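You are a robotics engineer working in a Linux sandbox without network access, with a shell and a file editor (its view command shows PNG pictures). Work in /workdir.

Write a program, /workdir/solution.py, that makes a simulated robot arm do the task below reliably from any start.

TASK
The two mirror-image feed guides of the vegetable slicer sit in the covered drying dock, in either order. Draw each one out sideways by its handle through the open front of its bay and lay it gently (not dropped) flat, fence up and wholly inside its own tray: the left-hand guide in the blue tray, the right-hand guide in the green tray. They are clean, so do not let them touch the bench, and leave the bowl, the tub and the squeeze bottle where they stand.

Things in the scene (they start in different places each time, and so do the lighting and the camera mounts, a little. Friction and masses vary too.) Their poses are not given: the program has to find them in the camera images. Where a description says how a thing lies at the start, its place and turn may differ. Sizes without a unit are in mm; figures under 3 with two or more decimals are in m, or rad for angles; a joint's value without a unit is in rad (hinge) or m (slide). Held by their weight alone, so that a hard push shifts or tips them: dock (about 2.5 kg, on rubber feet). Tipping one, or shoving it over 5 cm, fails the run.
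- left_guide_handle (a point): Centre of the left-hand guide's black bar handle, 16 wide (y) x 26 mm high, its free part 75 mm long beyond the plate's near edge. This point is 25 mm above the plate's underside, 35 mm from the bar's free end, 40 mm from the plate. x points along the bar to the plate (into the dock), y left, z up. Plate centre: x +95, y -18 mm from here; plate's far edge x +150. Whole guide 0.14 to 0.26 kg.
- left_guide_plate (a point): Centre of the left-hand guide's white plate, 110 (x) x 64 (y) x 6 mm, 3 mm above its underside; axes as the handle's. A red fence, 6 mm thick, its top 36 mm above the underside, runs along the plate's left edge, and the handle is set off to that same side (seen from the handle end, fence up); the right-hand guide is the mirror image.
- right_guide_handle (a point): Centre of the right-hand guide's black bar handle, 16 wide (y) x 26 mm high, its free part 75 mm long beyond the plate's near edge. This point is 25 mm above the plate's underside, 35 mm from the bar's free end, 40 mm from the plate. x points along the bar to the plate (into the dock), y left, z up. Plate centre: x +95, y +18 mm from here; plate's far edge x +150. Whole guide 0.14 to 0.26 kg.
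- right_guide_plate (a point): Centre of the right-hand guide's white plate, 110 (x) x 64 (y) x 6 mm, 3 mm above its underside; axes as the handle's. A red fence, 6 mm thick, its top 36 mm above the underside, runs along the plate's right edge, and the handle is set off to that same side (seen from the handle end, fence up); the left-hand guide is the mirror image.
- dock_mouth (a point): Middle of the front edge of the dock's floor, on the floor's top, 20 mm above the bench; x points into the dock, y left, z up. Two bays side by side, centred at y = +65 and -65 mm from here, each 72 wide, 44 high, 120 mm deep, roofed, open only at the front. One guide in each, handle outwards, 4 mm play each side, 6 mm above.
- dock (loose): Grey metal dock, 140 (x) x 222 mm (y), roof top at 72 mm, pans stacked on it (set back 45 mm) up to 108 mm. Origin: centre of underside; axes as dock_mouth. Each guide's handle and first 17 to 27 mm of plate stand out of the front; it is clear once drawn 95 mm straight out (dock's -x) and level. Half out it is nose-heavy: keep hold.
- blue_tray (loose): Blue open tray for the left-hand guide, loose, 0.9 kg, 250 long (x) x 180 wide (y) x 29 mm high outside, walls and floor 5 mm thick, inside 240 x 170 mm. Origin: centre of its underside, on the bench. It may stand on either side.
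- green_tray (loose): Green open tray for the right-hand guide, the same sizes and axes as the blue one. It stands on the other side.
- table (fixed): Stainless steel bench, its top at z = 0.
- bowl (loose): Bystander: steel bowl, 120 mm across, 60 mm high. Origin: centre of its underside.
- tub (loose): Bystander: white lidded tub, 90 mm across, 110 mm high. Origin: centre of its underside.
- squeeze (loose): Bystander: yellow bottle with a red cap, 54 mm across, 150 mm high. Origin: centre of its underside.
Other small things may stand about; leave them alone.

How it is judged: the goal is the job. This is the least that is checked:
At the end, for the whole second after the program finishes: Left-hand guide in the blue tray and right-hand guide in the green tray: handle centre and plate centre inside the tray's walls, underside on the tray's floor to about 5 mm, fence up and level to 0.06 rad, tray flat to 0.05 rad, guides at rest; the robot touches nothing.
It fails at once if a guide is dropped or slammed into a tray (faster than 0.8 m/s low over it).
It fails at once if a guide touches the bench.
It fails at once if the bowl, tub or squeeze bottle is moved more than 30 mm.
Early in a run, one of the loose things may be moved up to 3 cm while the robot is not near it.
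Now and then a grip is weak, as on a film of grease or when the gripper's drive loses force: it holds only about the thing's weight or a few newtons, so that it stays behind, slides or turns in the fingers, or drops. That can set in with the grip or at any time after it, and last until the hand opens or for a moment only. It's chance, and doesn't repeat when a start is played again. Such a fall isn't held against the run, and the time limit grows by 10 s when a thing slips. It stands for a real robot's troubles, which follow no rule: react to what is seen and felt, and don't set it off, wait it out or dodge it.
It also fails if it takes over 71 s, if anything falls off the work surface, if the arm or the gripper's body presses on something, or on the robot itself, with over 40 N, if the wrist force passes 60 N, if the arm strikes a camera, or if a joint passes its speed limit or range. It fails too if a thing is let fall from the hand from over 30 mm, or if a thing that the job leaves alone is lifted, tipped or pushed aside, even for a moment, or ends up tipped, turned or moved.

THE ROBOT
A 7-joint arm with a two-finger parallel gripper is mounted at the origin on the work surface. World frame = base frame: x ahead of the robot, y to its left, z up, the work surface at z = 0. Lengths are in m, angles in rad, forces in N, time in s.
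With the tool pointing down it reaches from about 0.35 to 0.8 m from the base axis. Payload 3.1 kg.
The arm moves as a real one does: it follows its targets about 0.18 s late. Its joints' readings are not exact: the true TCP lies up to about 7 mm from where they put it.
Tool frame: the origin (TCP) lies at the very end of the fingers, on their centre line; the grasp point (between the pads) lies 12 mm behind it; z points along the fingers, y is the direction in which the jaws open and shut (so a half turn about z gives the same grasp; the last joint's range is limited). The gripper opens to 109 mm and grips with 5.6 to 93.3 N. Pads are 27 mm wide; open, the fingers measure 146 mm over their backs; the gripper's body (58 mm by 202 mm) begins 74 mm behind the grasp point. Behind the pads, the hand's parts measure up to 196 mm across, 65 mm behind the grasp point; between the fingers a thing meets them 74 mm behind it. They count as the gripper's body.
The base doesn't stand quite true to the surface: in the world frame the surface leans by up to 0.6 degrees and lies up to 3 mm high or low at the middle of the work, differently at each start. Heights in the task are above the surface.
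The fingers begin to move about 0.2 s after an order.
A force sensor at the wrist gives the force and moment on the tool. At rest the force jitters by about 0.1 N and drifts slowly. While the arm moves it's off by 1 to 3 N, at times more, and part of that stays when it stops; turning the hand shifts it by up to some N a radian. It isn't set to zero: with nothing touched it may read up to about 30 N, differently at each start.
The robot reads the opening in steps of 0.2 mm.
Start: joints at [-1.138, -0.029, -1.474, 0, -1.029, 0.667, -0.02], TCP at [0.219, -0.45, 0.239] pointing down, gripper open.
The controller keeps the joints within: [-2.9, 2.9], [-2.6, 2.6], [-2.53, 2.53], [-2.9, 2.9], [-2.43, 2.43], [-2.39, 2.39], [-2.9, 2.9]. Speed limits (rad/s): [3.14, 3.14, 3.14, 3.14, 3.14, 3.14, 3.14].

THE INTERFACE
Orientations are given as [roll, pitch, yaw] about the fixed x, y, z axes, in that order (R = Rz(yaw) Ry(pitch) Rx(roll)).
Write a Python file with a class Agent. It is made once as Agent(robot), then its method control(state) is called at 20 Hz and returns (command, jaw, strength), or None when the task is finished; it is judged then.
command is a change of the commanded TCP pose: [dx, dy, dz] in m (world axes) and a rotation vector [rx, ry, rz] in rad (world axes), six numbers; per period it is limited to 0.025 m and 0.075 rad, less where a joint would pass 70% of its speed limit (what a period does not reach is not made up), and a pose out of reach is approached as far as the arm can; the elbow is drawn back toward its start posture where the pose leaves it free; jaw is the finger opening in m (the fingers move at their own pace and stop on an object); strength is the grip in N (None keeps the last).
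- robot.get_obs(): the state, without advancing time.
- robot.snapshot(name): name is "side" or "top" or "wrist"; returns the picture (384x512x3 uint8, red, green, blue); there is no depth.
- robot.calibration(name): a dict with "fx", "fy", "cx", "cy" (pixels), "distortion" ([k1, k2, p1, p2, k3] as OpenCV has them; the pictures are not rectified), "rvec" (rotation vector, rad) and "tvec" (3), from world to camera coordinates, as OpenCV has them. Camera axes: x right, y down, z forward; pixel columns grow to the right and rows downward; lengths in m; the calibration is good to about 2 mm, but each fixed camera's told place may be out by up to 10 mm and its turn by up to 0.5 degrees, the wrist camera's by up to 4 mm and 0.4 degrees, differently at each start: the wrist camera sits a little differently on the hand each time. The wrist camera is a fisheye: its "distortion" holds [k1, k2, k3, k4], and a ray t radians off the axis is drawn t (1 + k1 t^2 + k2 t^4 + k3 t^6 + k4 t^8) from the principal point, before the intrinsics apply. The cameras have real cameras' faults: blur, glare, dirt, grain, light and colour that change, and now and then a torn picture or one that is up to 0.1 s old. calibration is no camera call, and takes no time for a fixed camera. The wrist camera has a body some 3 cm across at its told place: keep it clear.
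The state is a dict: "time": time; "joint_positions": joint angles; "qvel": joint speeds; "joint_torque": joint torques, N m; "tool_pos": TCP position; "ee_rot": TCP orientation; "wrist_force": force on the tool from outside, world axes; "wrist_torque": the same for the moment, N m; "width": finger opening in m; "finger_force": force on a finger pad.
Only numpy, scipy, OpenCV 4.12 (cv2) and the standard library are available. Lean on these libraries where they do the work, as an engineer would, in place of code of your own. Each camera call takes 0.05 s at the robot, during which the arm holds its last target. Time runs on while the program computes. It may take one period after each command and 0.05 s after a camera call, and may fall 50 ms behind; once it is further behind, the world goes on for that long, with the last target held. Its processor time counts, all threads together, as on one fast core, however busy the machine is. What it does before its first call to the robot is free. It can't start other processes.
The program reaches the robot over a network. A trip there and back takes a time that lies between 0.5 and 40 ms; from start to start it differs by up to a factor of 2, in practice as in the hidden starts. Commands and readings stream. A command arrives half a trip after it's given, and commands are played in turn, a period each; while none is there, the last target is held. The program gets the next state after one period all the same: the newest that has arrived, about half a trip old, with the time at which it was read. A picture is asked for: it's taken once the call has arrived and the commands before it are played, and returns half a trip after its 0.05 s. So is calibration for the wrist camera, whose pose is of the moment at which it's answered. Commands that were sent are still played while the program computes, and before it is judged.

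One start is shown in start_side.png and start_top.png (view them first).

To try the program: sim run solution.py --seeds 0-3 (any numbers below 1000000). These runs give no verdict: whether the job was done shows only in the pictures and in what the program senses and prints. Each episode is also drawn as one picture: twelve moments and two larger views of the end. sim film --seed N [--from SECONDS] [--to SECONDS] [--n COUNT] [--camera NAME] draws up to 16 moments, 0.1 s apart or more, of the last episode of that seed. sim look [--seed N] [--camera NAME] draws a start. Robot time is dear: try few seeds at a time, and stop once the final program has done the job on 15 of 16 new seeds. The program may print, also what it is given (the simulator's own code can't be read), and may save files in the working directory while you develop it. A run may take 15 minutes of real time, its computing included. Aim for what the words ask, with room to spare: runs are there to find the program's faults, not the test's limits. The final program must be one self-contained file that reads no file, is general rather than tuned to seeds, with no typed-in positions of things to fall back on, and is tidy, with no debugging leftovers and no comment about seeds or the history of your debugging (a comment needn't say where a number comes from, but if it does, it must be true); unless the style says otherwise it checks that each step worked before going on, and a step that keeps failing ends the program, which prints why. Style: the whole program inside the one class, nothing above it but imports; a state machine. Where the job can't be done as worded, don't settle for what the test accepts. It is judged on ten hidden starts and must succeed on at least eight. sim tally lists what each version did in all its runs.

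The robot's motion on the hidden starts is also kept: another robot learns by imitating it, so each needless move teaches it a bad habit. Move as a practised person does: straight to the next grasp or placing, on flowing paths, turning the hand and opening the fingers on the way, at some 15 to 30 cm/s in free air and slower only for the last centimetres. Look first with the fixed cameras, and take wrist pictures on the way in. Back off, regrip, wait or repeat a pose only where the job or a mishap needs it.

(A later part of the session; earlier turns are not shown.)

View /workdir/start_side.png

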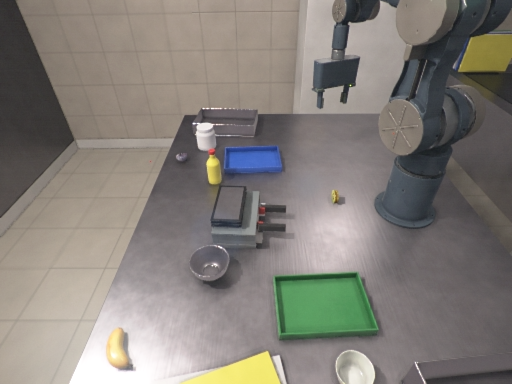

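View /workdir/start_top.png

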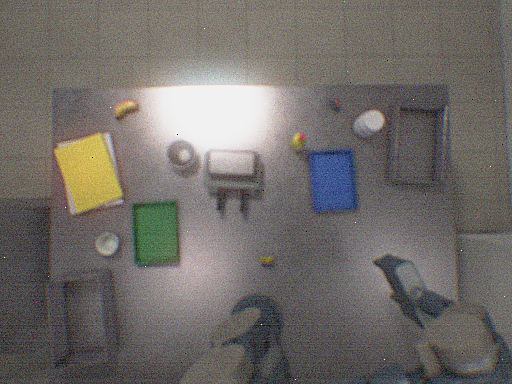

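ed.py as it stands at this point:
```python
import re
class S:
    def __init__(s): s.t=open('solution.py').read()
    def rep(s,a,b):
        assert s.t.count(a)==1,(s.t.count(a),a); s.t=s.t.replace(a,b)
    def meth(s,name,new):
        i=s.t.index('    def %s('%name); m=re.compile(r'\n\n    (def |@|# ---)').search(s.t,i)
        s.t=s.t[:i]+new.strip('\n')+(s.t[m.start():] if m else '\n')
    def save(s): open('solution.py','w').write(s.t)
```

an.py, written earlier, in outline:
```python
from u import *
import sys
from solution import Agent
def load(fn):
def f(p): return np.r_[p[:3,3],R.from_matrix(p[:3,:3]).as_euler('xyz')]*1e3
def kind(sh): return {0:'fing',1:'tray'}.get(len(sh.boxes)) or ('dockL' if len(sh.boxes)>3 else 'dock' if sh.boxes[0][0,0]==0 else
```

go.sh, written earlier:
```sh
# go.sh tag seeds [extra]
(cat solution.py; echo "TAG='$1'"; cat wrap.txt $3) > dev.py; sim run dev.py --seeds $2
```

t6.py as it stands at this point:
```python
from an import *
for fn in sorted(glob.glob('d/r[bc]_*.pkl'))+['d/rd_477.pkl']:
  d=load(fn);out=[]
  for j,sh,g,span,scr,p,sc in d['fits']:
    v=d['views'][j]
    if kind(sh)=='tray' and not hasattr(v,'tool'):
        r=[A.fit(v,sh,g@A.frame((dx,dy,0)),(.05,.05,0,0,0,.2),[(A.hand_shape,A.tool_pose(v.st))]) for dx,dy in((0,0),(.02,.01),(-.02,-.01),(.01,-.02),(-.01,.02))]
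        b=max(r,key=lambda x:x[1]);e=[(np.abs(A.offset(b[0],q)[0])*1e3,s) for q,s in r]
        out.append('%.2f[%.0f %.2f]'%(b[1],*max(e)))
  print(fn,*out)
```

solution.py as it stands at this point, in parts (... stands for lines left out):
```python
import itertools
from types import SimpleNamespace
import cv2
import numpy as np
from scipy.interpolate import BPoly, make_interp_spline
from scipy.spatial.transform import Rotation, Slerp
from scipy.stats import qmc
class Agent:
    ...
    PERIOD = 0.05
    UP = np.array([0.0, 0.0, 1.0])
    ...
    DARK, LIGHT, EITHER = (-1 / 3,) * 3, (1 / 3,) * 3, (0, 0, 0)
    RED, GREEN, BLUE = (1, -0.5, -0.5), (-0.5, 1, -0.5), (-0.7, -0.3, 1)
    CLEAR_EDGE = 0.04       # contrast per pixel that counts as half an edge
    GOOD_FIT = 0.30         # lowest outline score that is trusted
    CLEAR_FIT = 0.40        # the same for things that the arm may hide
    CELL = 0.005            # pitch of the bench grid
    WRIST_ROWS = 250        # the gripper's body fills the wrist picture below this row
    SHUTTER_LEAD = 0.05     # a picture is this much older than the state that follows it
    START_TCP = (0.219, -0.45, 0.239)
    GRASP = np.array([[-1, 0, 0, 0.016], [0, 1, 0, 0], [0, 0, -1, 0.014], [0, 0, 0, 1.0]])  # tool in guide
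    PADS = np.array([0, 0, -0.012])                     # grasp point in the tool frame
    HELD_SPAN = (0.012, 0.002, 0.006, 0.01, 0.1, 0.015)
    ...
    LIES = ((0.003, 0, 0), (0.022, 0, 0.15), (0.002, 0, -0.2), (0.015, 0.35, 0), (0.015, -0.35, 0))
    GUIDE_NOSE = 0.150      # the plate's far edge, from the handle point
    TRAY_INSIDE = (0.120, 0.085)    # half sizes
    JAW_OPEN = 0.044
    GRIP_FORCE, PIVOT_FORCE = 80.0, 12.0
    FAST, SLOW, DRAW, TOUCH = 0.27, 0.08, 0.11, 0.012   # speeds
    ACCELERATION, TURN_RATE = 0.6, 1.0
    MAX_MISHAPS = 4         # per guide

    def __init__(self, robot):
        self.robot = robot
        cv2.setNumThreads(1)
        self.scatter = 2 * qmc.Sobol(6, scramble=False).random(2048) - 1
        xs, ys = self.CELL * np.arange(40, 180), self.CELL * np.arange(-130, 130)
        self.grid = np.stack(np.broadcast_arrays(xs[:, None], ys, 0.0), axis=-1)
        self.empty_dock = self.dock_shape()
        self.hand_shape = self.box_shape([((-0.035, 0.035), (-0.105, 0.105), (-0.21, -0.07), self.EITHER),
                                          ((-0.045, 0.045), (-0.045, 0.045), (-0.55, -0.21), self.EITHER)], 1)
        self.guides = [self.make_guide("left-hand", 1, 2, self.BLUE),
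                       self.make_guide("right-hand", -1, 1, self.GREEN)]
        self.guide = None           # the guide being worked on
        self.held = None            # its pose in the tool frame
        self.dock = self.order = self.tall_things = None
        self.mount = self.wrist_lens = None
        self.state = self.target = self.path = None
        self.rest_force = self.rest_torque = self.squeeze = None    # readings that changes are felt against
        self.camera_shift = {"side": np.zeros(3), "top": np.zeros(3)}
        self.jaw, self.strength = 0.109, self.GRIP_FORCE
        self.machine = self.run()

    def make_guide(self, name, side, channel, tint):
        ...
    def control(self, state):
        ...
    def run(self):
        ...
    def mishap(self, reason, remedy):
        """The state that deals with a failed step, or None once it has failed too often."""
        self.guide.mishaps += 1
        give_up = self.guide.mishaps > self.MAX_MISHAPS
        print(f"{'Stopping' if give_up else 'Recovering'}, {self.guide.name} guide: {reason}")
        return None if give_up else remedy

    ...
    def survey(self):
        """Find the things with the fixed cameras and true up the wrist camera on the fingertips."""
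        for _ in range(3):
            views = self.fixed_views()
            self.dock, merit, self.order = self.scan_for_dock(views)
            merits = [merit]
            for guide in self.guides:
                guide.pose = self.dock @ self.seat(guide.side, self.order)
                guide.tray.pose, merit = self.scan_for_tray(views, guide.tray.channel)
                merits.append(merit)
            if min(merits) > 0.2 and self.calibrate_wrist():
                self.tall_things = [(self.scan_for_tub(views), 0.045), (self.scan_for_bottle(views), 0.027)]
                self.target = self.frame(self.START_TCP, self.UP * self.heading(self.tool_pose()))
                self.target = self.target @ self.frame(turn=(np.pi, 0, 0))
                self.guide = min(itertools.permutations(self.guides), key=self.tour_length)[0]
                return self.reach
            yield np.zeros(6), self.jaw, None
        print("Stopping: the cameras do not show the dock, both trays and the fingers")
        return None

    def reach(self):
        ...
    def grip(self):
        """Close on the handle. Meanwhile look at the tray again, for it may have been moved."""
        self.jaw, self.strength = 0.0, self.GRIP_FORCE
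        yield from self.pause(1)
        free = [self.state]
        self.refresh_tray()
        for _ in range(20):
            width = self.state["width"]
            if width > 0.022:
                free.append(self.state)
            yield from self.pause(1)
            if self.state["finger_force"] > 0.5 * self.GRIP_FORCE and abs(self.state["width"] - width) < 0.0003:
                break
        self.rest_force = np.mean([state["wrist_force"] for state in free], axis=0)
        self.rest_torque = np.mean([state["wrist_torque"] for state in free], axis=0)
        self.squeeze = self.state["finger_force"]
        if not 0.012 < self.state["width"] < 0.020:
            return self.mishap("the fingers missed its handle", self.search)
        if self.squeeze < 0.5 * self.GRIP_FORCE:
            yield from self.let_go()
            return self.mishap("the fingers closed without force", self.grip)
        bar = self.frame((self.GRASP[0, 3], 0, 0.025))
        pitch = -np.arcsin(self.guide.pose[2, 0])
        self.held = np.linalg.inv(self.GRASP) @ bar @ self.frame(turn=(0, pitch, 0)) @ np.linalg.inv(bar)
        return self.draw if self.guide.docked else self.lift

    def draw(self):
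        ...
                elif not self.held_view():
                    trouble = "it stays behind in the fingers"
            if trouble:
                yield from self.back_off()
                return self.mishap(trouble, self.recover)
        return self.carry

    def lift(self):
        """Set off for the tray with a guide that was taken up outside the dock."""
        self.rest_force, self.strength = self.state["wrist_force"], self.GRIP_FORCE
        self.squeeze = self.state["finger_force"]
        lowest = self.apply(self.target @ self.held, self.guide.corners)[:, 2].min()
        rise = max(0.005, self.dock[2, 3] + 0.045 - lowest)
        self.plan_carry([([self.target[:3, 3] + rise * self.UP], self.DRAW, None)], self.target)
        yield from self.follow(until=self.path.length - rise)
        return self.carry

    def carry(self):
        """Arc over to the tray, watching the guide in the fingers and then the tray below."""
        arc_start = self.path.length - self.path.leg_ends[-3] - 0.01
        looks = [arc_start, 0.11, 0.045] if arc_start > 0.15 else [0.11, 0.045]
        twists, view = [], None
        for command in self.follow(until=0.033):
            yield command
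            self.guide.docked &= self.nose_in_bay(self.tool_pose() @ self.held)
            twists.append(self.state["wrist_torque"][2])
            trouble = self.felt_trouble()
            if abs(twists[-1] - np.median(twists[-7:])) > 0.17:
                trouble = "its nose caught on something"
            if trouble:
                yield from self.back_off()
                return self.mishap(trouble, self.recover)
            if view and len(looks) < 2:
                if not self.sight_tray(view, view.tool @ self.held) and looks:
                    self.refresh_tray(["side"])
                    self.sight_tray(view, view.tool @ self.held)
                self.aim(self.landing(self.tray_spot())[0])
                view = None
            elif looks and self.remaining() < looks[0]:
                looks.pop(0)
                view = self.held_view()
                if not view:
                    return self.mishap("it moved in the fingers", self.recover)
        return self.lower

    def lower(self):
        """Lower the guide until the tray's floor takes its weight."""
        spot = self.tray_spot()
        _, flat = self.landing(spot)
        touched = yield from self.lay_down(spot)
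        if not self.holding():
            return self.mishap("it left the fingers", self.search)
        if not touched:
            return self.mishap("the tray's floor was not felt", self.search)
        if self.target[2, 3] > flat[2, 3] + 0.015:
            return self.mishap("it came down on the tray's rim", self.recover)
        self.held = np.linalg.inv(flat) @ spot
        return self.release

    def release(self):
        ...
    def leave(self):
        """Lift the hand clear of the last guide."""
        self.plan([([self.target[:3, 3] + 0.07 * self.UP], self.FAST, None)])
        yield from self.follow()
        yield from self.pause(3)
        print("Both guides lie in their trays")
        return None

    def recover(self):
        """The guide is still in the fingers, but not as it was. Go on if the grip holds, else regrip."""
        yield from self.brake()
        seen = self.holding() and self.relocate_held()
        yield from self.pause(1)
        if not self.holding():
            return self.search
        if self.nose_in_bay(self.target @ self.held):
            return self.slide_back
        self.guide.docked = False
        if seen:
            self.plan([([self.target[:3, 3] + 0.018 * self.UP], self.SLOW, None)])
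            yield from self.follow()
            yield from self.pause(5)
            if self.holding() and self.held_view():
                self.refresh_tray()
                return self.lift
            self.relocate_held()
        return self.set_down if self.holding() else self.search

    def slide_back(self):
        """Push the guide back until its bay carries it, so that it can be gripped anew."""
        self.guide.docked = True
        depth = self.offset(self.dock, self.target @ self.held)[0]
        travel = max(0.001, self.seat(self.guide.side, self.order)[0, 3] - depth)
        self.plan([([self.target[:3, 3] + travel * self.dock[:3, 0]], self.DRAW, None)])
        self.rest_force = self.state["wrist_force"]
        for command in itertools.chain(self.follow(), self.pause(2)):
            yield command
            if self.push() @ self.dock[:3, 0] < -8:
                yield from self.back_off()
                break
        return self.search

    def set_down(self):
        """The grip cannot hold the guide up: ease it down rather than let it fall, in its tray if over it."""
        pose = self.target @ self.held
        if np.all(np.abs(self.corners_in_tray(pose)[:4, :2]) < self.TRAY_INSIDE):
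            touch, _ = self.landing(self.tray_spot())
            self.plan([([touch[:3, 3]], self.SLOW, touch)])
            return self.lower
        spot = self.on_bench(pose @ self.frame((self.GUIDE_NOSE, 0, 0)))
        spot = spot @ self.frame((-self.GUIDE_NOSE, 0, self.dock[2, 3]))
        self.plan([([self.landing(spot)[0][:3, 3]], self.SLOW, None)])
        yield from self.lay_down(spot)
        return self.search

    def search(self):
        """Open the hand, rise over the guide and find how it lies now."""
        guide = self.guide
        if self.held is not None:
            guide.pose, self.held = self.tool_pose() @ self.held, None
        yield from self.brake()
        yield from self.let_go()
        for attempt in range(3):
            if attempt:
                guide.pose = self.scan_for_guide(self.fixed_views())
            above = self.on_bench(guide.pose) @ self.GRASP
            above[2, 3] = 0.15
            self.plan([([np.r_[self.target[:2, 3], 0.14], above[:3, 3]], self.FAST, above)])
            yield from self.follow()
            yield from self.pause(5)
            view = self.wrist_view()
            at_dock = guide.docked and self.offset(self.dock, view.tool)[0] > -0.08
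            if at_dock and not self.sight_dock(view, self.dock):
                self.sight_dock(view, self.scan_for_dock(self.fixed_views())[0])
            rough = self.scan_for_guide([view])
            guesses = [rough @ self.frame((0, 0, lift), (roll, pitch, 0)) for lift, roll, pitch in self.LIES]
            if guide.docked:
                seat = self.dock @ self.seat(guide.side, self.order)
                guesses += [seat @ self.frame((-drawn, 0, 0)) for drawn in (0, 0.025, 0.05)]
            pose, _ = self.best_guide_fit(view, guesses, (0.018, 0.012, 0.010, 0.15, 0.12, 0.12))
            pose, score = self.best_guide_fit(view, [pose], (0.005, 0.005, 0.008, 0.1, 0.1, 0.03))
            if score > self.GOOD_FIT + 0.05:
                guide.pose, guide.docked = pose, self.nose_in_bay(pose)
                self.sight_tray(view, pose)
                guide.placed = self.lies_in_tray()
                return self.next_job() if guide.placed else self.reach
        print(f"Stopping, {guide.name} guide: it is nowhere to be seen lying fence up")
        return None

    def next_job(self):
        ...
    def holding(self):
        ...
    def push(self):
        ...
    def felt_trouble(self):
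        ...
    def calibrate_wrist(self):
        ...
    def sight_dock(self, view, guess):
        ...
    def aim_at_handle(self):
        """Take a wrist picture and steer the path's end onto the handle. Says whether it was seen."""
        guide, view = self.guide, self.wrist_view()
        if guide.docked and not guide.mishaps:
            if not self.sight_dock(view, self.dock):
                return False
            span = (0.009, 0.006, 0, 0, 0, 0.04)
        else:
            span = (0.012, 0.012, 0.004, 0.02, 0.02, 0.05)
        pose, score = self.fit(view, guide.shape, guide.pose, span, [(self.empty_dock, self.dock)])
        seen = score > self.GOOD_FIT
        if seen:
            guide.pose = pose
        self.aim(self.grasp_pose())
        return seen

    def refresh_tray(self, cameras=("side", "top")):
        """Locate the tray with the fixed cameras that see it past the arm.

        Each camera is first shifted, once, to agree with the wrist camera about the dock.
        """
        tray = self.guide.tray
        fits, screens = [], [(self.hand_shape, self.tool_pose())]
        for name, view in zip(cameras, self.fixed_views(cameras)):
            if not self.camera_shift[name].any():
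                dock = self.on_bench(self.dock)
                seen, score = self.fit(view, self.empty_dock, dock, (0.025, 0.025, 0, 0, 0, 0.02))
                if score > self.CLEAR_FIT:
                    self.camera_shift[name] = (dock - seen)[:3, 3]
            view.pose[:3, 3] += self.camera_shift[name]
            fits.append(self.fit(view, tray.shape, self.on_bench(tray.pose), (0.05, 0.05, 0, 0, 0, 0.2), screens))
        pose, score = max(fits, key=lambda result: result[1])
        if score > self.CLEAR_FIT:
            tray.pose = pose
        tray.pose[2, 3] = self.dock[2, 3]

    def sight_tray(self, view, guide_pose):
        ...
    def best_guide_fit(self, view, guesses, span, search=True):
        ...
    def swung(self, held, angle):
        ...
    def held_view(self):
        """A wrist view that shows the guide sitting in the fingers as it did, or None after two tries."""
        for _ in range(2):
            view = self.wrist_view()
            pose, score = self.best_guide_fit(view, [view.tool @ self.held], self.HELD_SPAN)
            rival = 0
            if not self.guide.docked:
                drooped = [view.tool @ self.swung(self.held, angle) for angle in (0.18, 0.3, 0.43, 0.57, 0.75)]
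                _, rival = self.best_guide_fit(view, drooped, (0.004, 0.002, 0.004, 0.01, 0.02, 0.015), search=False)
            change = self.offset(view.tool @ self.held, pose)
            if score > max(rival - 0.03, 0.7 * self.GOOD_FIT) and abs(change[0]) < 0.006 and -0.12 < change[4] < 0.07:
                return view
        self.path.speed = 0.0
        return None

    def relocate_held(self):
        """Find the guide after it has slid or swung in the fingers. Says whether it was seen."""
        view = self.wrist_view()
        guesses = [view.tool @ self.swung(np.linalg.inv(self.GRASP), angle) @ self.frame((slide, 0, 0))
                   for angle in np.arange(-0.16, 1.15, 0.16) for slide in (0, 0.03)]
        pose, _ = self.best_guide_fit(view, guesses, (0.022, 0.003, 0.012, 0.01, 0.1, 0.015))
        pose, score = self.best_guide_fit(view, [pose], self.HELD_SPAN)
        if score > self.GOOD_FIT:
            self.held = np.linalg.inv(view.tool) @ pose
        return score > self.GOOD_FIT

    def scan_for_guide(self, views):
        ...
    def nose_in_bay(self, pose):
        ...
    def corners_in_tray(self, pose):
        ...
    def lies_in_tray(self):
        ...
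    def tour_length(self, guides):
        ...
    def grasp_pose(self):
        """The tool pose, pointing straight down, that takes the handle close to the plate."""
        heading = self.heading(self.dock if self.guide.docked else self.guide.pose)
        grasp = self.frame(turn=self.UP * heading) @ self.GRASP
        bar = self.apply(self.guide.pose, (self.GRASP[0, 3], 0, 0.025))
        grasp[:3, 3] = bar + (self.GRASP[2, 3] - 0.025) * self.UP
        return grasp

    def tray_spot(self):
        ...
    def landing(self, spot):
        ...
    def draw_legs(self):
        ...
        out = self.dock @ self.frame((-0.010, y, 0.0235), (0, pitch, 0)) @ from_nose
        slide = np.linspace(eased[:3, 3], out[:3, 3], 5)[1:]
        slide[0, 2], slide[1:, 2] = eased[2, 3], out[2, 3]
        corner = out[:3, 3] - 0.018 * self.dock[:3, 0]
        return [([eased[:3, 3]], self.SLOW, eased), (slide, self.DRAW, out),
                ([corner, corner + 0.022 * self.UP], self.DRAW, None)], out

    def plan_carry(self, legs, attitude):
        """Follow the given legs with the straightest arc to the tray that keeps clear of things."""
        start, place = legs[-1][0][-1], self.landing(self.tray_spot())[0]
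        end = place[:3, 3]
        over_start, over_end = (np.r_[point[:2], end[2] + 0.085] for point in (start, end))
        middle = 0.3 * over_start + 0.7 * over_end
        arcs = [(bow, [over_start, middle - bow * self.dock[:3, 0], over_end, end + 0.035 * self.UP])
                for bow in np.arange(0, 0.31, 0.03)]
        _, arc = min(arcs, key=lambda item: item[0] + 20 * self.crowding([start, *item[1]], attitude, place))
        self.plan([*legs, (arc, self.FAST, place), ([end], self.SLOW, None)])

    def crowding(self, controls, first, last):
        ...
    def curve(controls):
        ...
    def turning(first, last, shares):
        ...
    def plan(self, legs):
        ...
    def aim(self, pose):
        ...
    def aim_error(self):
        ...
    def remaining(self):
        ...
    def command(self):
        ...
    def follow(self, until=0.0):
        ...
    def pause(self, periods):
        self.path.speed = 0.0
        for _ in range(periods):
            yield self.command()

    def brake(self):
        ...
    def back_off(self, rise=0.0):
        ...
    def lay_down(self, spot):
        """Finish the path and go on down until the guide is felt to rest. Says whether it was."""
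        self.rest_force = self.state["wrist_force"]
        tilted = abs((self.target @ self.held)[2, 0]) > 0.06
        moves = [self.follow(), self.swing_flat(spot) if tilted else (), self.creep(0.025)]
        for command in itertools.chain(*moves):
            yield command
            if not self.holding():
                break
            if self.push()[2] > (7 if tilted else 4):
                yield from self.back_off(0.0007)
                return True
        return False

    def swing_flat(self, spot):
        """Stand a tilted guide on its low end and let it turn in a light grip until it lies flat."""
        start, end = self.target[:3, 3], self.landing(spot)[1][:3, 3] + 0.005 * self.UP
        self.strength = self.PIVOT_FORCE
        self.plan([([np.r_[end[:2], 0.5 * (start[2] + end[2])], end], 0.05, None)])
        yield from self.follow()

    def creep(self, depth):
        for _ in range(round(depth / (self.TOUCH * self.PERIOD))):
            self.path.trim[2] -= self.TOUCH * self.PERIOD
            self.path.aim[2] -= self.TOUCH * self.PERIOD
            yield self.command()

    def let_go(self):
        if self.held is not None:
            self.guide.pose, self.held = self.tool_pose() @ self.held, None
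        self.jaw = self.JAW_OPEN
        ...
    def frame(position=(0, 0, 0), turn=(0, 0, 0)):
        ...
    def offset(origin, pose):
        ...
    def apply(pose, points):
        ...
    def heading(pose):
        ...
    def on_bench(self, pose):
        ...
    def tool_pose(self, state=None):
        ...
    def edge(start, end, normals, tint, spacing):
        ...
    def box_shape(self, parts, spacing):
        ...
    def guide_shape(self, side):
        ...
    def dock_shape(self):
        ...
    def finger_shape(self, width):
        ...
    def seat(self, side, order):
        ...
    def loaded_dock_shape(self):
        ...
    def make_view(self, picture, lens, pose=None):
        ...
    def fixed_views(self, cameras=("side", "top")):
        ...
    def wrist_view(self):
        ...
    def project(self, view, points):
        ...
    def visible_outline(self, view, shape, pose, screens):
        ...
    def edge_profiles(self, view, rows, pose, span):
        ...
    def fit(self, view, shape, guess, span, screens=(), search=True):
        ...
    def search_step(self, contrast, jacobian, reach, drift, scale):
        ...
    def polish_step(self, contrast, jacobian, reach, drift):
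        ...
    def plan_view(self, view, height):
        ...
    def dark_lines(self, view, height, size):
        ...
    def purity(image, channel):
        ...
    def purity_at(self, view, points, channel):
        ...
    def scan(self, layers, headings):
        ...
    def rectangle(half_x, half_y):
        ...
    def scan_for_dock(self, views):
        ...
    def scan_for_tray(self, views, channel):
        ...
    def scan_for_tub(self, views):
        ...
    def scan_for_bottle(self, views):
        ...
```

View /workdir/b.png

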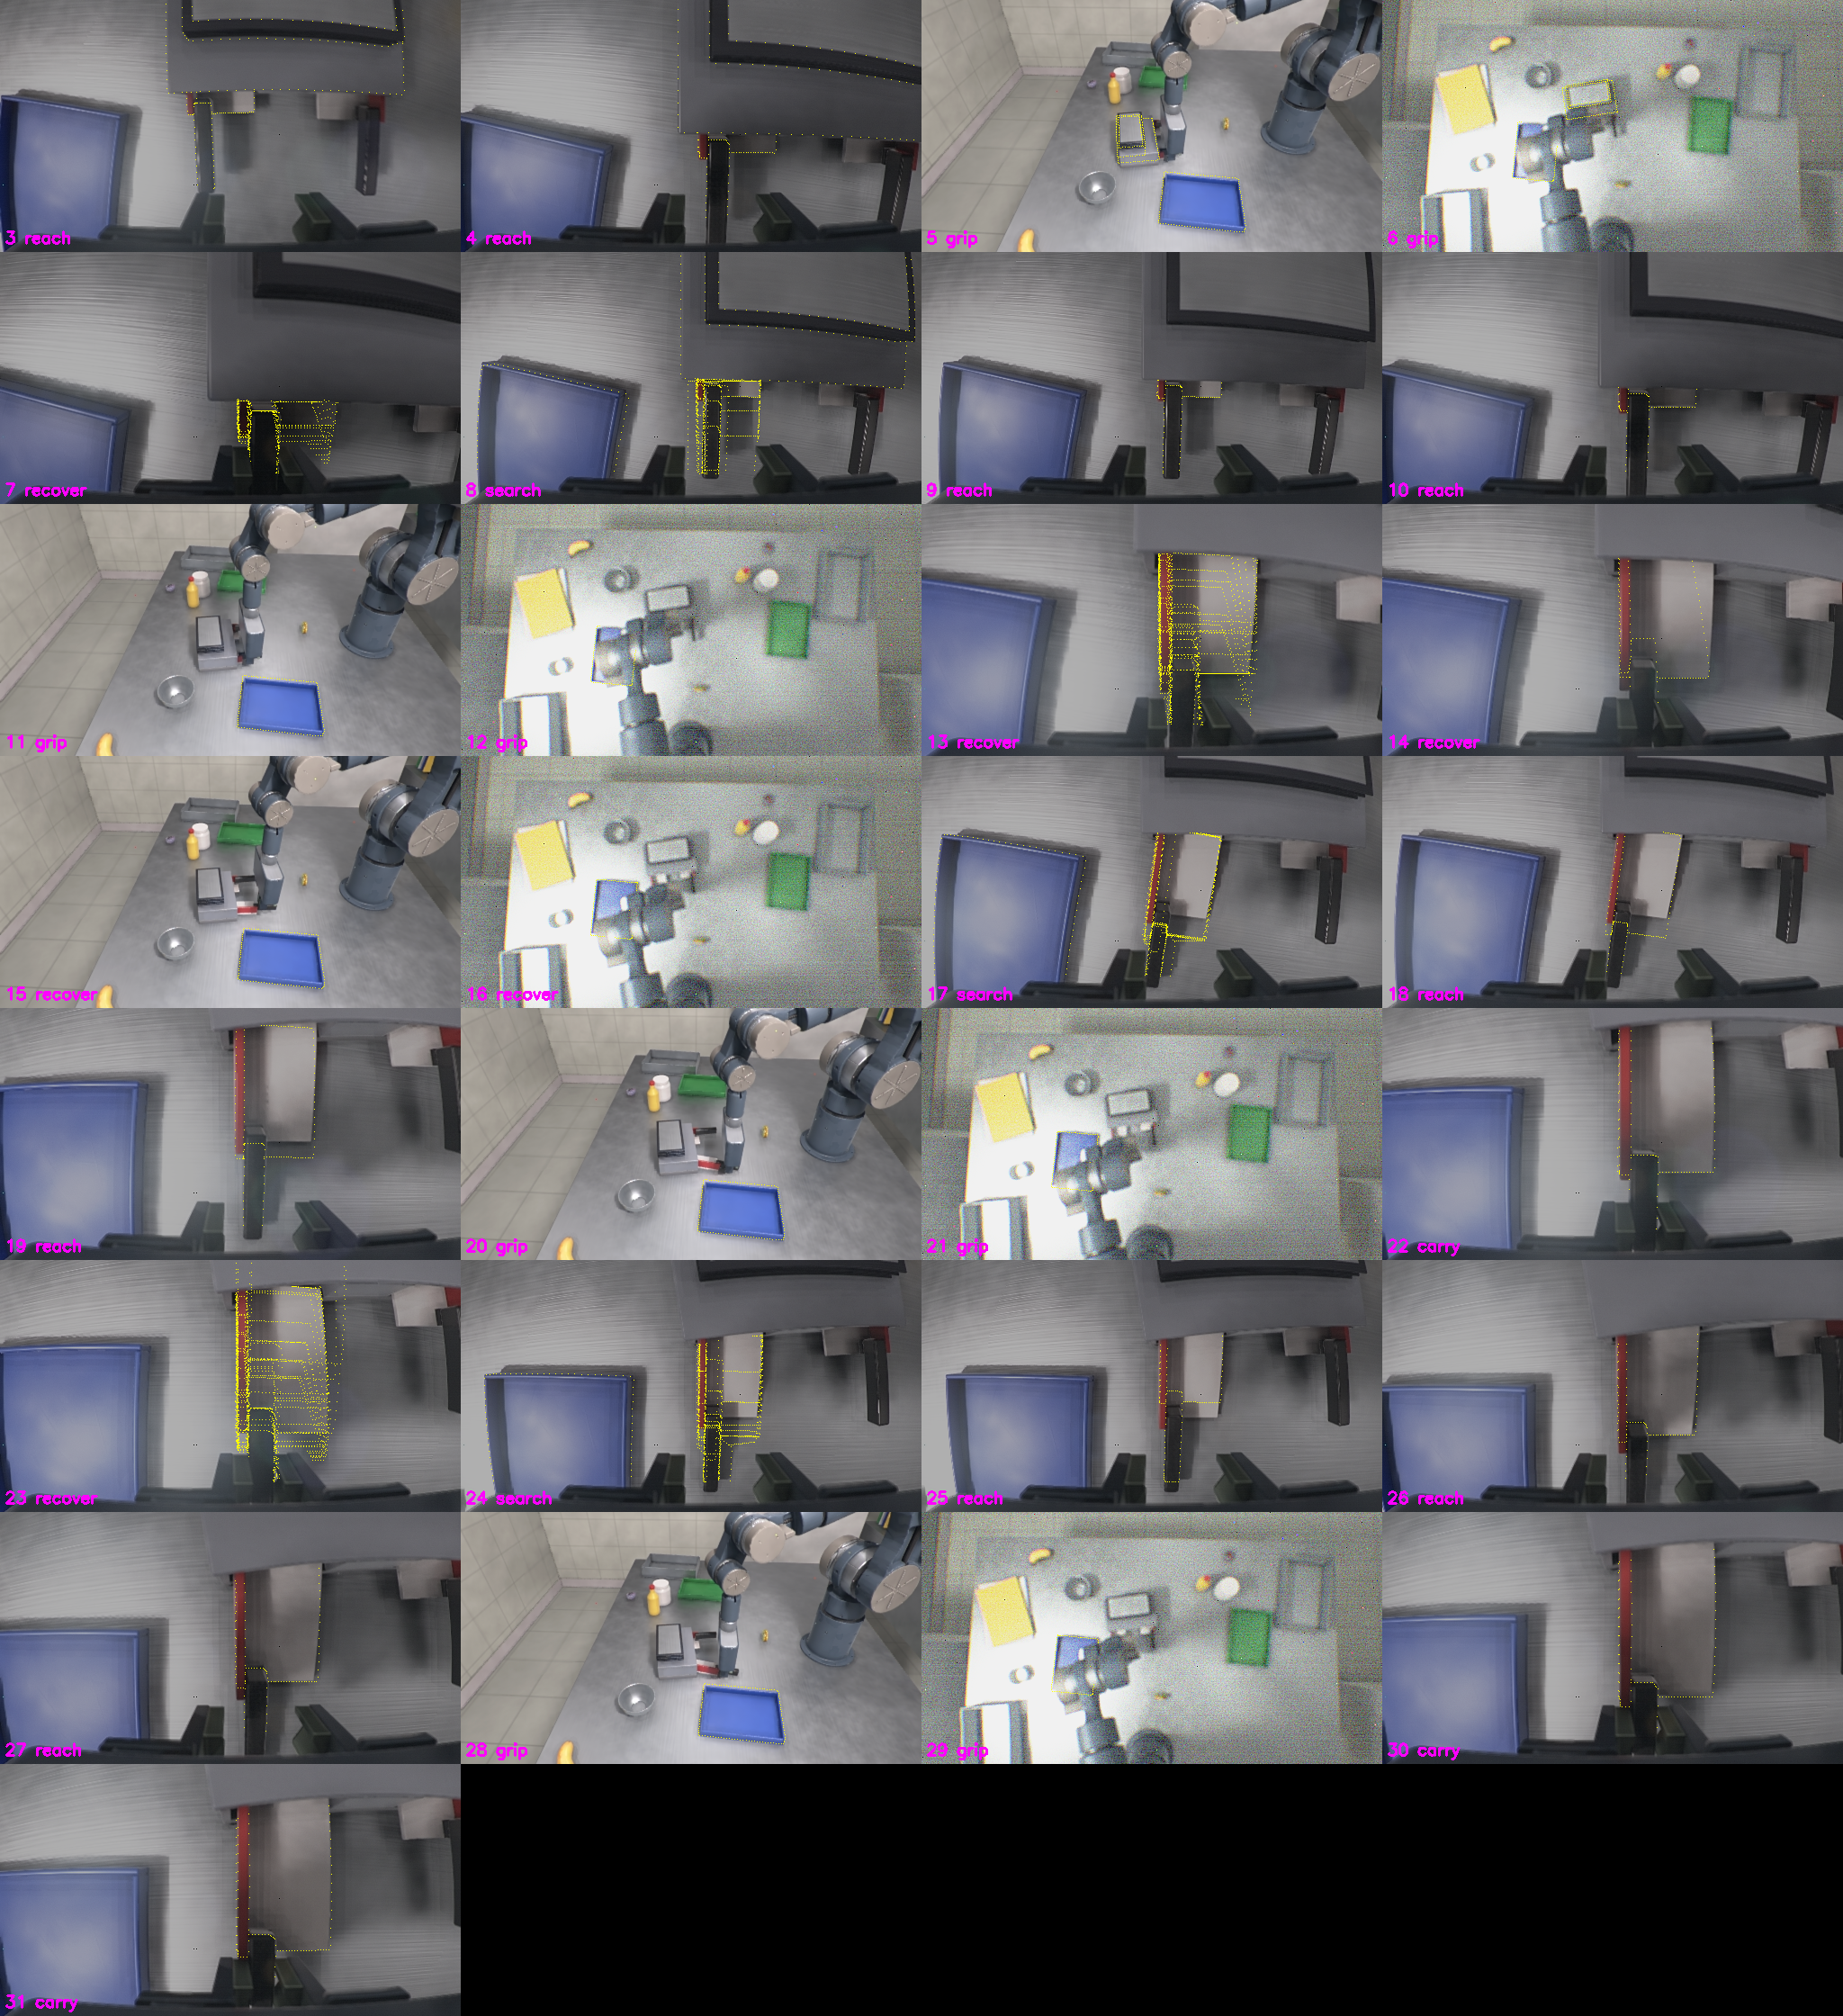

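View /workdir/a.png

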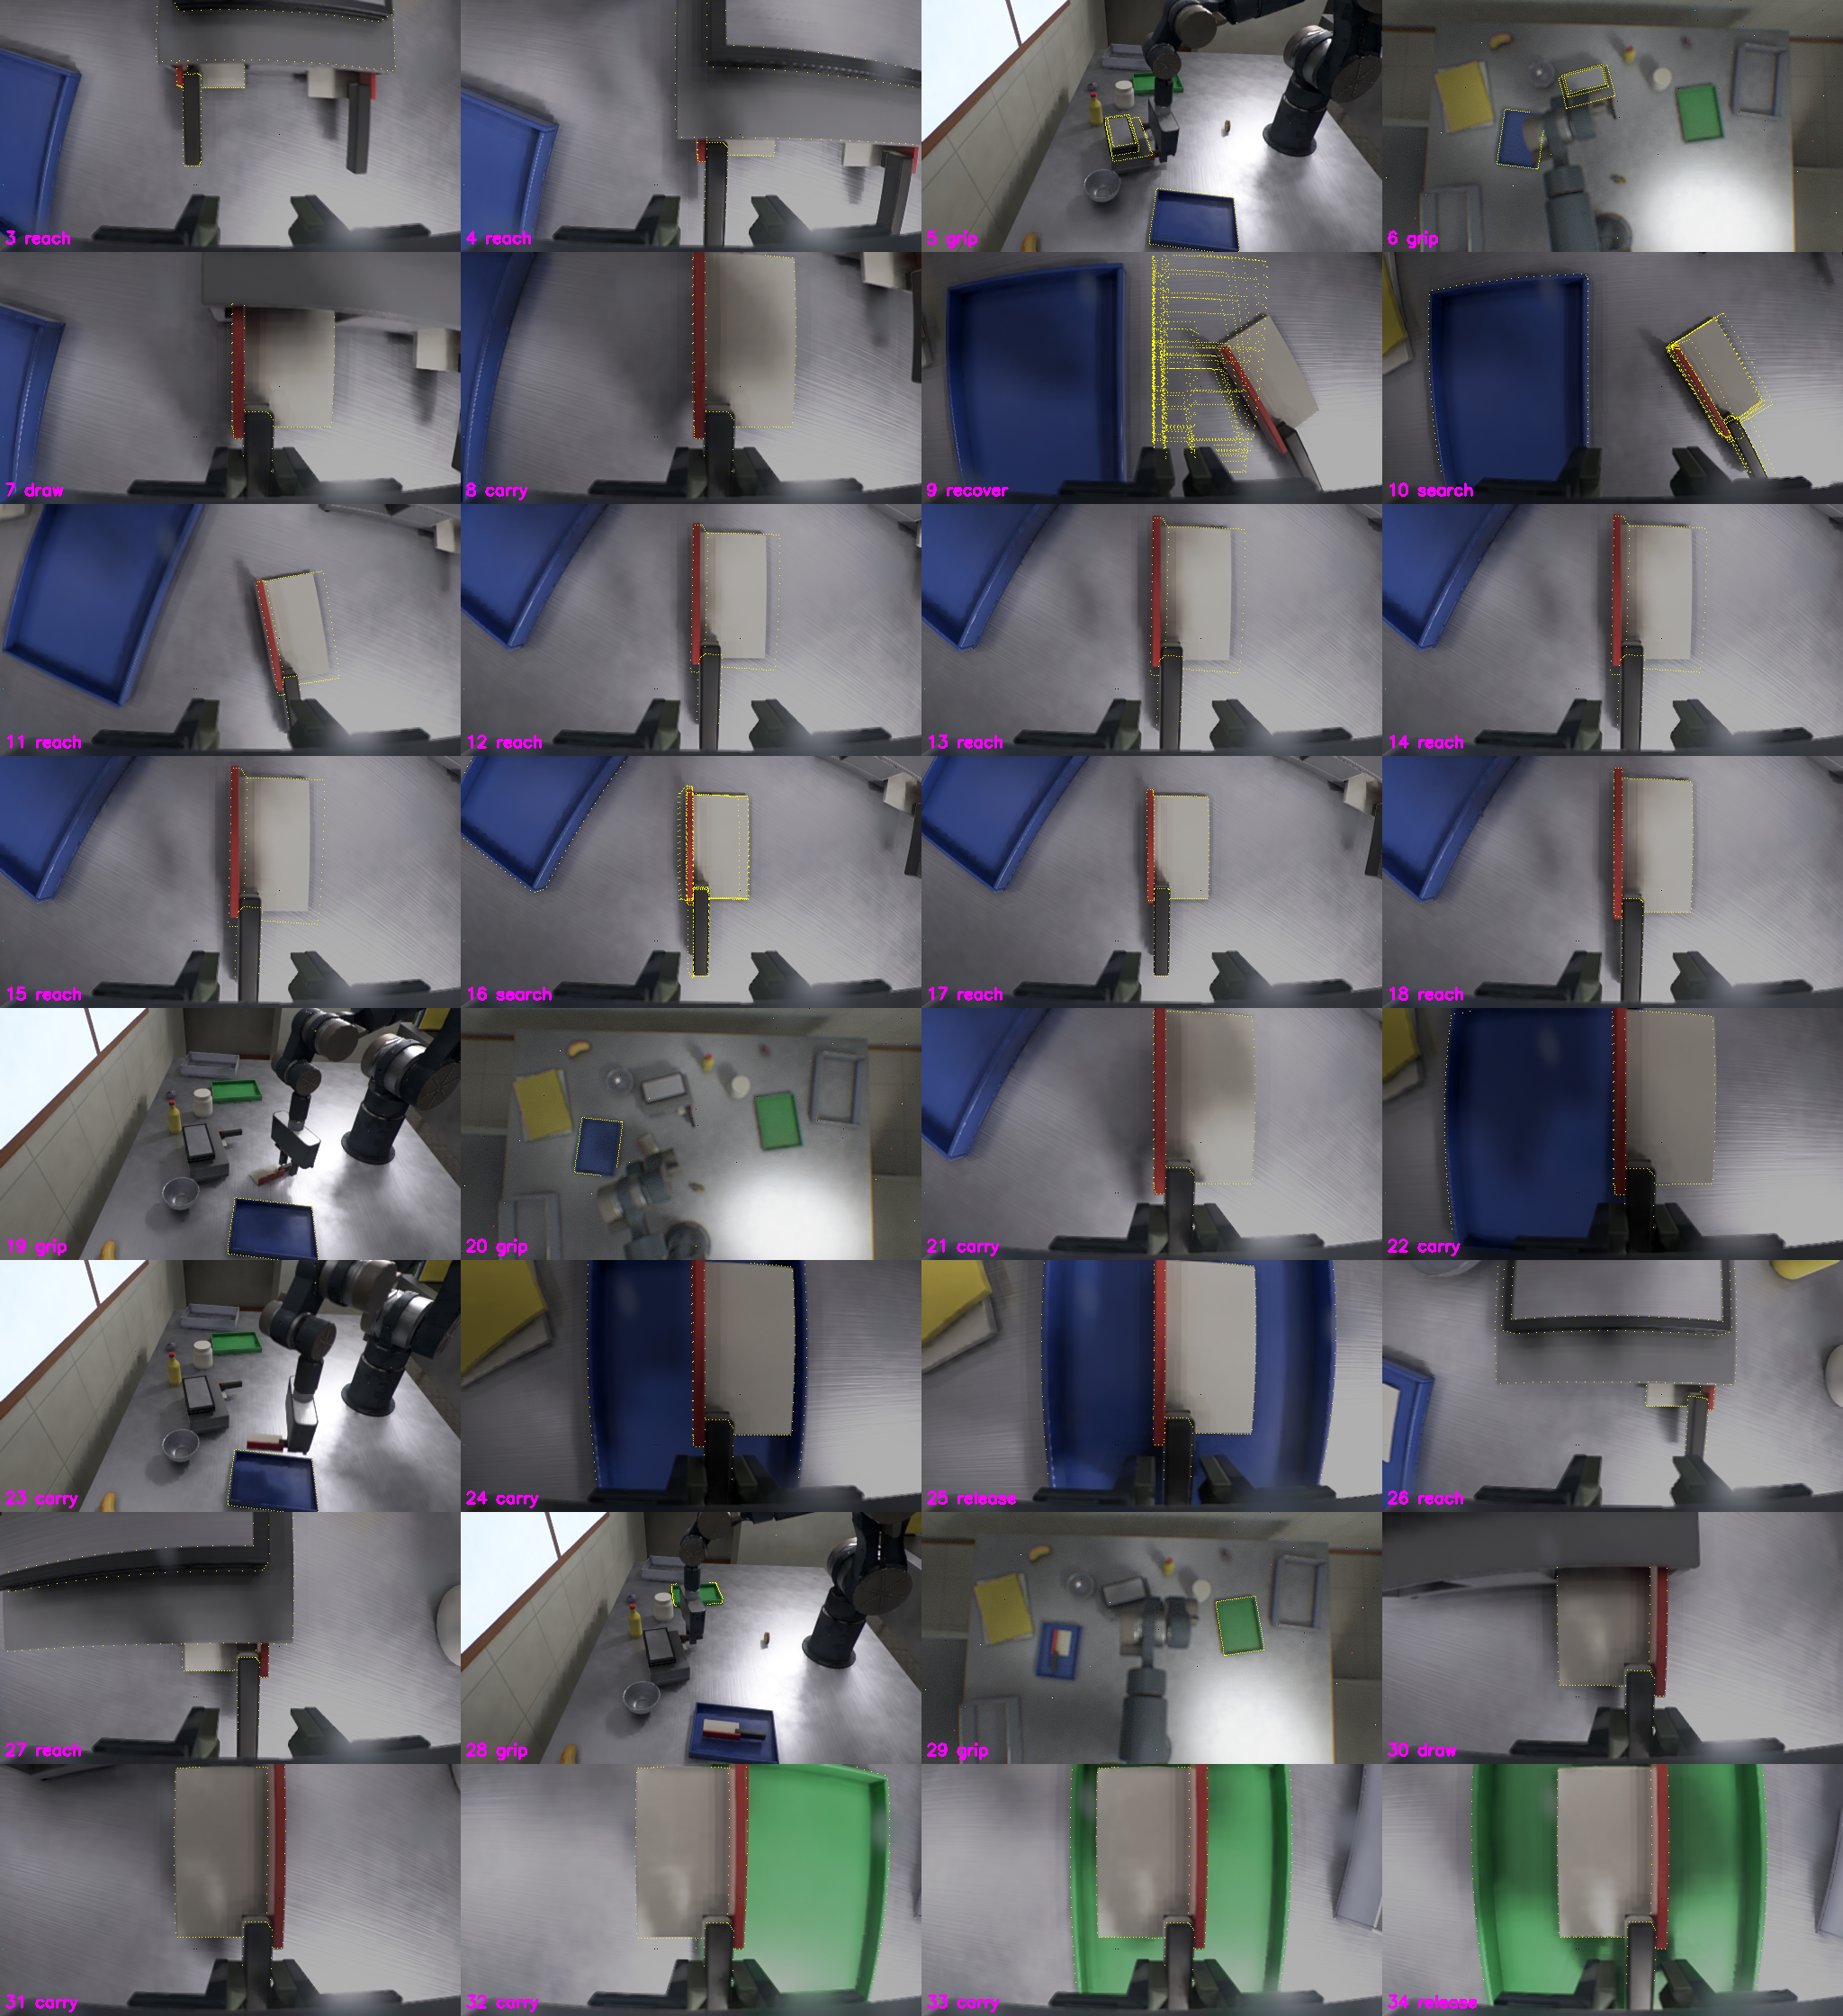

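```bash
cd /workdir; python3 - <<'E'
from ed import S
s=S()
s.meth('recover','''
    def recover(self):
        """The grip is in doubt. Return the guide to its bay, or raise it clear and go on if it stays put."""
        self.slips += 1
        if self.guide.docked:
            yield from self.settle()
            self.guide.docked = self.nose_depth(self.target @ self.held) > 0.002
        if not self.holding():
            return self.search
        if self.guide.docked:
            return self.slide_back
        over_tray = self.over_tray()
        if not over_tray:
            self.plan([self.rising_leg(self.dock[2, 3] + 0.11 - self.target[2, 3])])
            if not (yield from self.rise()):
                return self.set_down
        yield from self.settle()
        seen = self.holding() and self.relocate_held()
        yield from self.pause(1)
        if seen and not over_tray and self.slips < 3 and self.clearance() > 0.008 and self.held_view():
            self.refresh_tray()
            return self.lift
        return self.set_down
''')
s.meth('slide_back','''
    def slide_back(self):
        """Push the guide back until its bay carries it, open the hand and take the handle afresh."""
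        guide = self.guide
        self.relocate_held()
        seat = self.dock @ self.seat(guide.side, self.order)
        travel = max(0.001, -self.offset(seat, self.target @ self.held)[0] - 0.003)
        self.plan([([self.target[:3, 3] + travel * self.dock[:3, 0]], self.DRAW, None)])
        self.rest_force = self.state["wrist_force"]
        for command in itertools.chain(self.follow(), self.pause(1)):
            yield command
            if self.push() @ self.dock[:3, 0] < -7:
                yield from self.back_off()
                return self.search
        yield from self.let_go()
        guide.pose, score = self.best_guide_fit(self.wrist_view(), [seat], (0.015, 0.005, 0.002, 0, 0, 0.03))
        if score < self.GOOD_FIT:
            return self.search
        grasp = self.grasp_pose()
        self.plan([([grasp[:3, 3]], self.SLOW, grasp)])
        yield from self.follow()
        return self.grip
''')
s.rep("""        pose = self.target @ self.held
        if np.all(np.abs(self.corners_in_tray(pose)[:4, :2]) < self.TRAY_INSIDE):
""","""        if not self.holding():
            return self.search
        if self.over_tray():
""")
s.rep("spot = self.on_bench(pose @ self.frame","spot = self.on_bench(self.target @ self.held @ self.frame")
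s.rep("""            return self.mishap("it came down on the tray's rim", self.recover)
""","""            self.refresh_tray()
            self.relocate_held()
            return self.mishap("it came down on the tray's rim", self.lift)
""")
s.meth('lift','''
    def lift(self):
        """Set off for the tray with a guide that is held outside the dock."""
        self.rest_force, self.squeeze = self.state["wrist_force"], self.state["finger_force"]
        self.strength = self.GRIP_FORCE
        self.plan_carry([self.rising_leg(0.045 - self.clearance())], self.target)
        if not (yield from self.rise()):
            return self.mishap("it does not come up freely", self.set_down)
        return self.carry
''')
s.meth('search','''
    def search(self):
        """Open the hand, rise over the guide and find how it lies now."""
        guide = self.guide
        yield from self.let_go()
        for attempt in range(3):
            if attempt:
                guide.pose = self.scan_for_guide(self.fixed_views())
            at_dock = self.nose_depth(guide.pose) > -0.04
            mouth = self.dock @ self.seat(guide.side, self.order) @ self.frame((-0.04, 0, 0))
            above = self.on_bench(mouth if at_dock else guide.pose) @ self.GRASP
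            above[2, 3] = 0.19
            self.plan([([np.r_[self.target[:2, 3], 0.18], above[:3, 3]], self.FAST, above)])
            yield from self.follow()
            yield from self.settle()
            view = self.wrist_view()
            if at_dock and not self.sight_dock(view, self.dock):
                self.sight_dock(view, self.scan_for_dock(self.fixed_views())[0])
            if self.locate_loose(view):
                self.sight_tray(view, guide.pose)
                guide.placed = self.lies_in_tray()
                return self.next_job() if guide.placed else self.reach
        print(f"Stopping, {guide.name} guide: it is nowhere to be seen lying fence up")
        return None
''')
s.meth('nose_in_bay','''
    def locate_loose(self, view):
        """Find a guide that lies anyhow: flat, propped on a rim, or partly in its bay. Says if it did."""
        guide, rough = self.guide, self.scan_for_guide([view])
        guesses = [rough @ self.frame((0, 0, lift), (roll, pitch, 0)) for lift, roll, pitch in self.LIES]
        if max(self.nose_depth(rough), self.nose_depth(guide.pose)) > -0.04:
            bay = self.seat(guide.side, self.order)[1, 3]
            guesses += [self.dock @ self.frame((0, bay, 0.02), (0, pitch, 0)) @ self.frame((-out, 0, 0))
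                        for out, pitch in ((0.062, 0), (0.085, -0.1), (0.11, -0.2), (0.135, -0.2))]
        best = self.best_guide_fit(view, guesses, (0.02, 0.012, 0.004, 0.04, 0.04, 0.12))
        for span in ((0.03, 0.003, 0.003, 0.02, 0.02, 0.03), (0.006, 0.006, 0.012, 0.2, 0.15, 0.03)) * 2:
            best = max(best, self.best_guide_fit(view, [best[0]], span), key=lambda result: result[1])
        pose, score = best
        if score > self.GOOD_FIT:
            guide.pose, guide.docked = pose, self.nose_depth(pose) > 0.004
        return score > self.GOOD_FIT

    def nose_depth(self, pose):
        """How far a guide's nose is past the dock's mouth; minus infinity if it is off to a side."""
        x, y, _ = self.apply(np.linalg.inv(self.dock) @ pose, (self.GUIDE_NOSE, -0.018 * self.guide.side, 0))
        return float(x) if abs(y) < 0.115 else -np.inf

    def clearance(self):
        """Height of the held guide's lowest corner above the bench."""
        return self.apply(self.target @ self.held, self.guide.corners)[:, 2].min() - self.dock[2, 3]

    def over_tray(self):
        return np.all(np.abs(self.corners_in_tray(self.target @ self.held)[:4, :2]) < self.TRAY_INSIDE)
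''')
s.rep("self.nose_in_bay(self.tool_pose() @ self.held)","self.nose_depth(self.tool_pose() @ self.held) > 0")
s.rep("""                   for angle in np.arange(-0.16, 1.15, 0.16) for slide in (0, 0.03)]""","""                   for angle in np.arange(-0.16, 0.1 if self.guide.docked else 1.4, 0.16) for slide in (0, 0.03)]""")
s.rep("""        heading = self.heading(self.dock if self.guide.docked else self.guide.pose)
""","""        heading = self.heading(self.guide.pose)
        if self.guide.docked and abs(heading - self.heading(self.dock)) < 0.06:
            heading = self.heading(self.dock)
""")
s.rep("""        pitch = -np.arcsin(self.guide.pose[2, 0])
""","""        pitch = -np.arcsin(self.guide.pose[2, 0]) if abs(self.guide.pose[2, 0]) > 0.08 else 0
""")
s.rep("""        self.squeeze = self.state["finger_force"]
        if not 0.012""","""        self.squeeze, self.slips = self.state["finger_force"], 0
        if not 0.012""")
s.rep("        self.dock = self.order =","        self.slips = 0              # how often the present grip has given trouble\n        self.dock = self.order =")
s.rep("(0.025, 0.025, 0, 0, 0, 0.02)","(0.025, 0.035, 0, 0, 0, 0.02)")
s.rep("MAX_MISHAPS = 4","MAX_MISHAPS = 5")
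s.rep("span = (0.012, 0.012, 0.004, 0.02, 0.02, 0.05)","span = (0.012, 0.008, 0.006, 0.05, 0.03, 0.05)")
s.rep("    def plan_carry(self",'''    def rising_leg(self, height):
        """A leg up by the given height that first backs away from the dock if the nose is close to it."""
        start = self.target[:3, 3]
        away = start - np.clip(self.nose_depth(self.target @ self.held) + 0.025, 0, 0.04) * self.dock[:3, 0]
        return [away + 0.003 * self.UP, away + max(height, 0.006) * self.UP], 0.15, None

    def plan_carry(self''')
s.meth('brake','''
    def settle(self):
        """Let the arm catch up with its target."""
        for command in self.pause(10):
            yield command
            arrived = np.linalg.norm(self.state["tool_pos"] - self.target[:3, 3]) < 0.002
            if arrived and np.abs(self.state["qvel"]).max() < 0.05:
                break

    def rise(self):
        """Follow the path's first leg, unless the guide is lost or pinned down. Says whether it came."""
        moment = self.state["wrist_torque"]
        for command in self.follow(until=self.path.length - self.path.leg_ends[0]):
            yield command
            if not self.holding() or (self.state["wrist_torque"] - moment) @ self.target[:3, 1] > 1.0:
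                yield from self.back_off()
                return False
        return True
''')
s.meth('swing_flat','''
    def swing_flat(self, spot):
        """Stand a tilted guide on its low end and swing about that, in a light grip, until it lies flat."""
        start, end = self.target[:3, 3], self.landing(spot)[1][:3, 3] + 0.005 * self.UP
        corners = self.apply(self.target @ self.held, self.guide.corners * (1, 0, 1))
        pivot = corners[corners[:, 2].argmin()]
        first, last = start - pivot, end - pivot
        crown = pivot + (first + last) / (1 + first @ last / (first @ first)) - 0.010 * self.UP
        self.strength = self.PIVOT_FORCE
        self.plan([([crown, end], 0.06, None)])
        yield from self.follow()
''')
s.rep("""                if not view:
                    return""","""                if not view:
                    yield from self.back_off()
                    return""")
s.rep("        self.path.speed = 0.0\n        return None","        return None")
s.save()
E
grep -n "brake\|nose_in_bay" solution.py; python3 - <<'E'
from an import *
for fn in ['d/re_6553.pkl','d/re_200.pkl','d/re_3482.pkl','d/rd_477.pkl','d/re_14508.pkl','d/rc_14508.pkl']:
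  d=load(fn);last={}
  for x in d['fits']:
    if kind(x[1])=='guide' and d['views'][x[0]].sname=='search': last[x[0]]=x
  g0=[x for x in d['fits'] if kind(x[1])=='guide'][0]
  for j,sh,g,span,scr,p,sc in last.values():
    A.guide=A.guides[int(sh.boxes[1][1,1]>.03)];A.dock=scr[0][1];A.order=1 if abs(A.offset(g0[4][0][1],g0[5])[1])>.065 else -1;A.guide.pose=p;v=d['views'][j]
    ok=A.locate_loose(v);print(fn,j,f(p),round(sc,2),'->',f(A.guide.pose),A.guide.docked,round(A.best_guide_fit(v,[A.guide.pose],(.001,)*6,False)[1],2))
E
(cat inj.txt; echo "PLAN={477:('drop','carry',-.13,.4),5876:('drop','draw',.085,.4),14508:('weak','draw',.04,99),2976:('weak','carry',.22,99),3482:('loose','draw',0,99),6553:('drop','draw',.04,.4)}") > i1.txt; bash go.sh f 9 i1.txt
```

```text
d/re_6553.pkl 8 [478.3 149.3  24.6   3.9  43.3 159.4] 0.67 -> [478.2 149.3  25.3   3.5  61.4 158.9] True 0.67
d/re_6553.pkl 17 [398.  154.1  10.6 -45.1  60.4  21.6] 0.47 -> [ 420.1  154.9   -8.3   -2.4 -225.    34.2] True 0.67
d/re_6553.pkl 24 [439.5 161.8  13.2 -24.6  35.9 -13.8] 0.49 -> [ 423.1  160.8  -10.7   -8.5 -224.3    4.3] True 0.68
d/re_200.pkl 10 [ 349.5  144.7   18.  -208.4   -8.5  520.4] 0.5 -> [346.5 146.1   1.5 -21.9  21.  521.8] False 0.51
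d/re_200.pkl 16 [346.4 146.9   4.  -21.   37.6 521.1] 0.7 -> [346.4 146.9   4.5 -20.6  40.5 520.9] False 0.7
d/re_3482.pkl 14 [279.8  81.5   0.9   1.6 -14.9 -10.9] 0.68 -> [280.   81.6   4.   -0.8  18.3 -12.6] False 0.67
d/rd_477.pkl 20 [475.  309.2  12.8  12.   11.1 188.5] 0.74 -> [475.1 309.2  14.1  12.   23.8 187.9] False 0.74
d/re_14508.pkl 8 [ 561.9  -54.2   29.     5.6   55.7 -265.7] 0.67 -> [ 561.8  -54.2   30.3    3.6   71.  -265.6] True 0.67
d/rc_14508.pkl 11 [ 404.9   99.7    0.6  -45.3   24.1 -431.3] 0.73 -> [ 404.8   99.4    0.1  -45.    17.2 -427.2] False 0.74
seed 9: ran (33.92 s, 1.33 s of it while the program computed)
  peaks (forces smoothed over 0.04 s; joint_speed as a share of its limit): {'wrist_N': 30.84, 'joint_speed': 0.35}
  printed:
    Recovering, left-hand guide: the grip lost its force
    Recovering, left-hand guide: the grip lost its force
    Recovering, left-hand guide: it moved in the fingers
    Both guides lie in their trays
    d/rf_6553.pkl survey@0.0 reach@0.5 grip@4.5 draw@5.0 [drop@5.4] recover@5.8 slide_back@6.2 search@6.7 reach@8.5 grip@10.6 draw@11.1 recover@11.2 slide_back@11.7 search@12.3 reach@14.1 grip@16.2 draw@16.6 carry@17.6 recover@18.1 lift@19.3 carry@19.6 lower@20.9 release@22.4 reach@22.8 grip@26.2 draw@26.7 carry@27.7 lower@30.1 release@31.3 leave@31.7
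seed 9 drawn, picture: /workdir/pics/film_41_9.png
1 run
```

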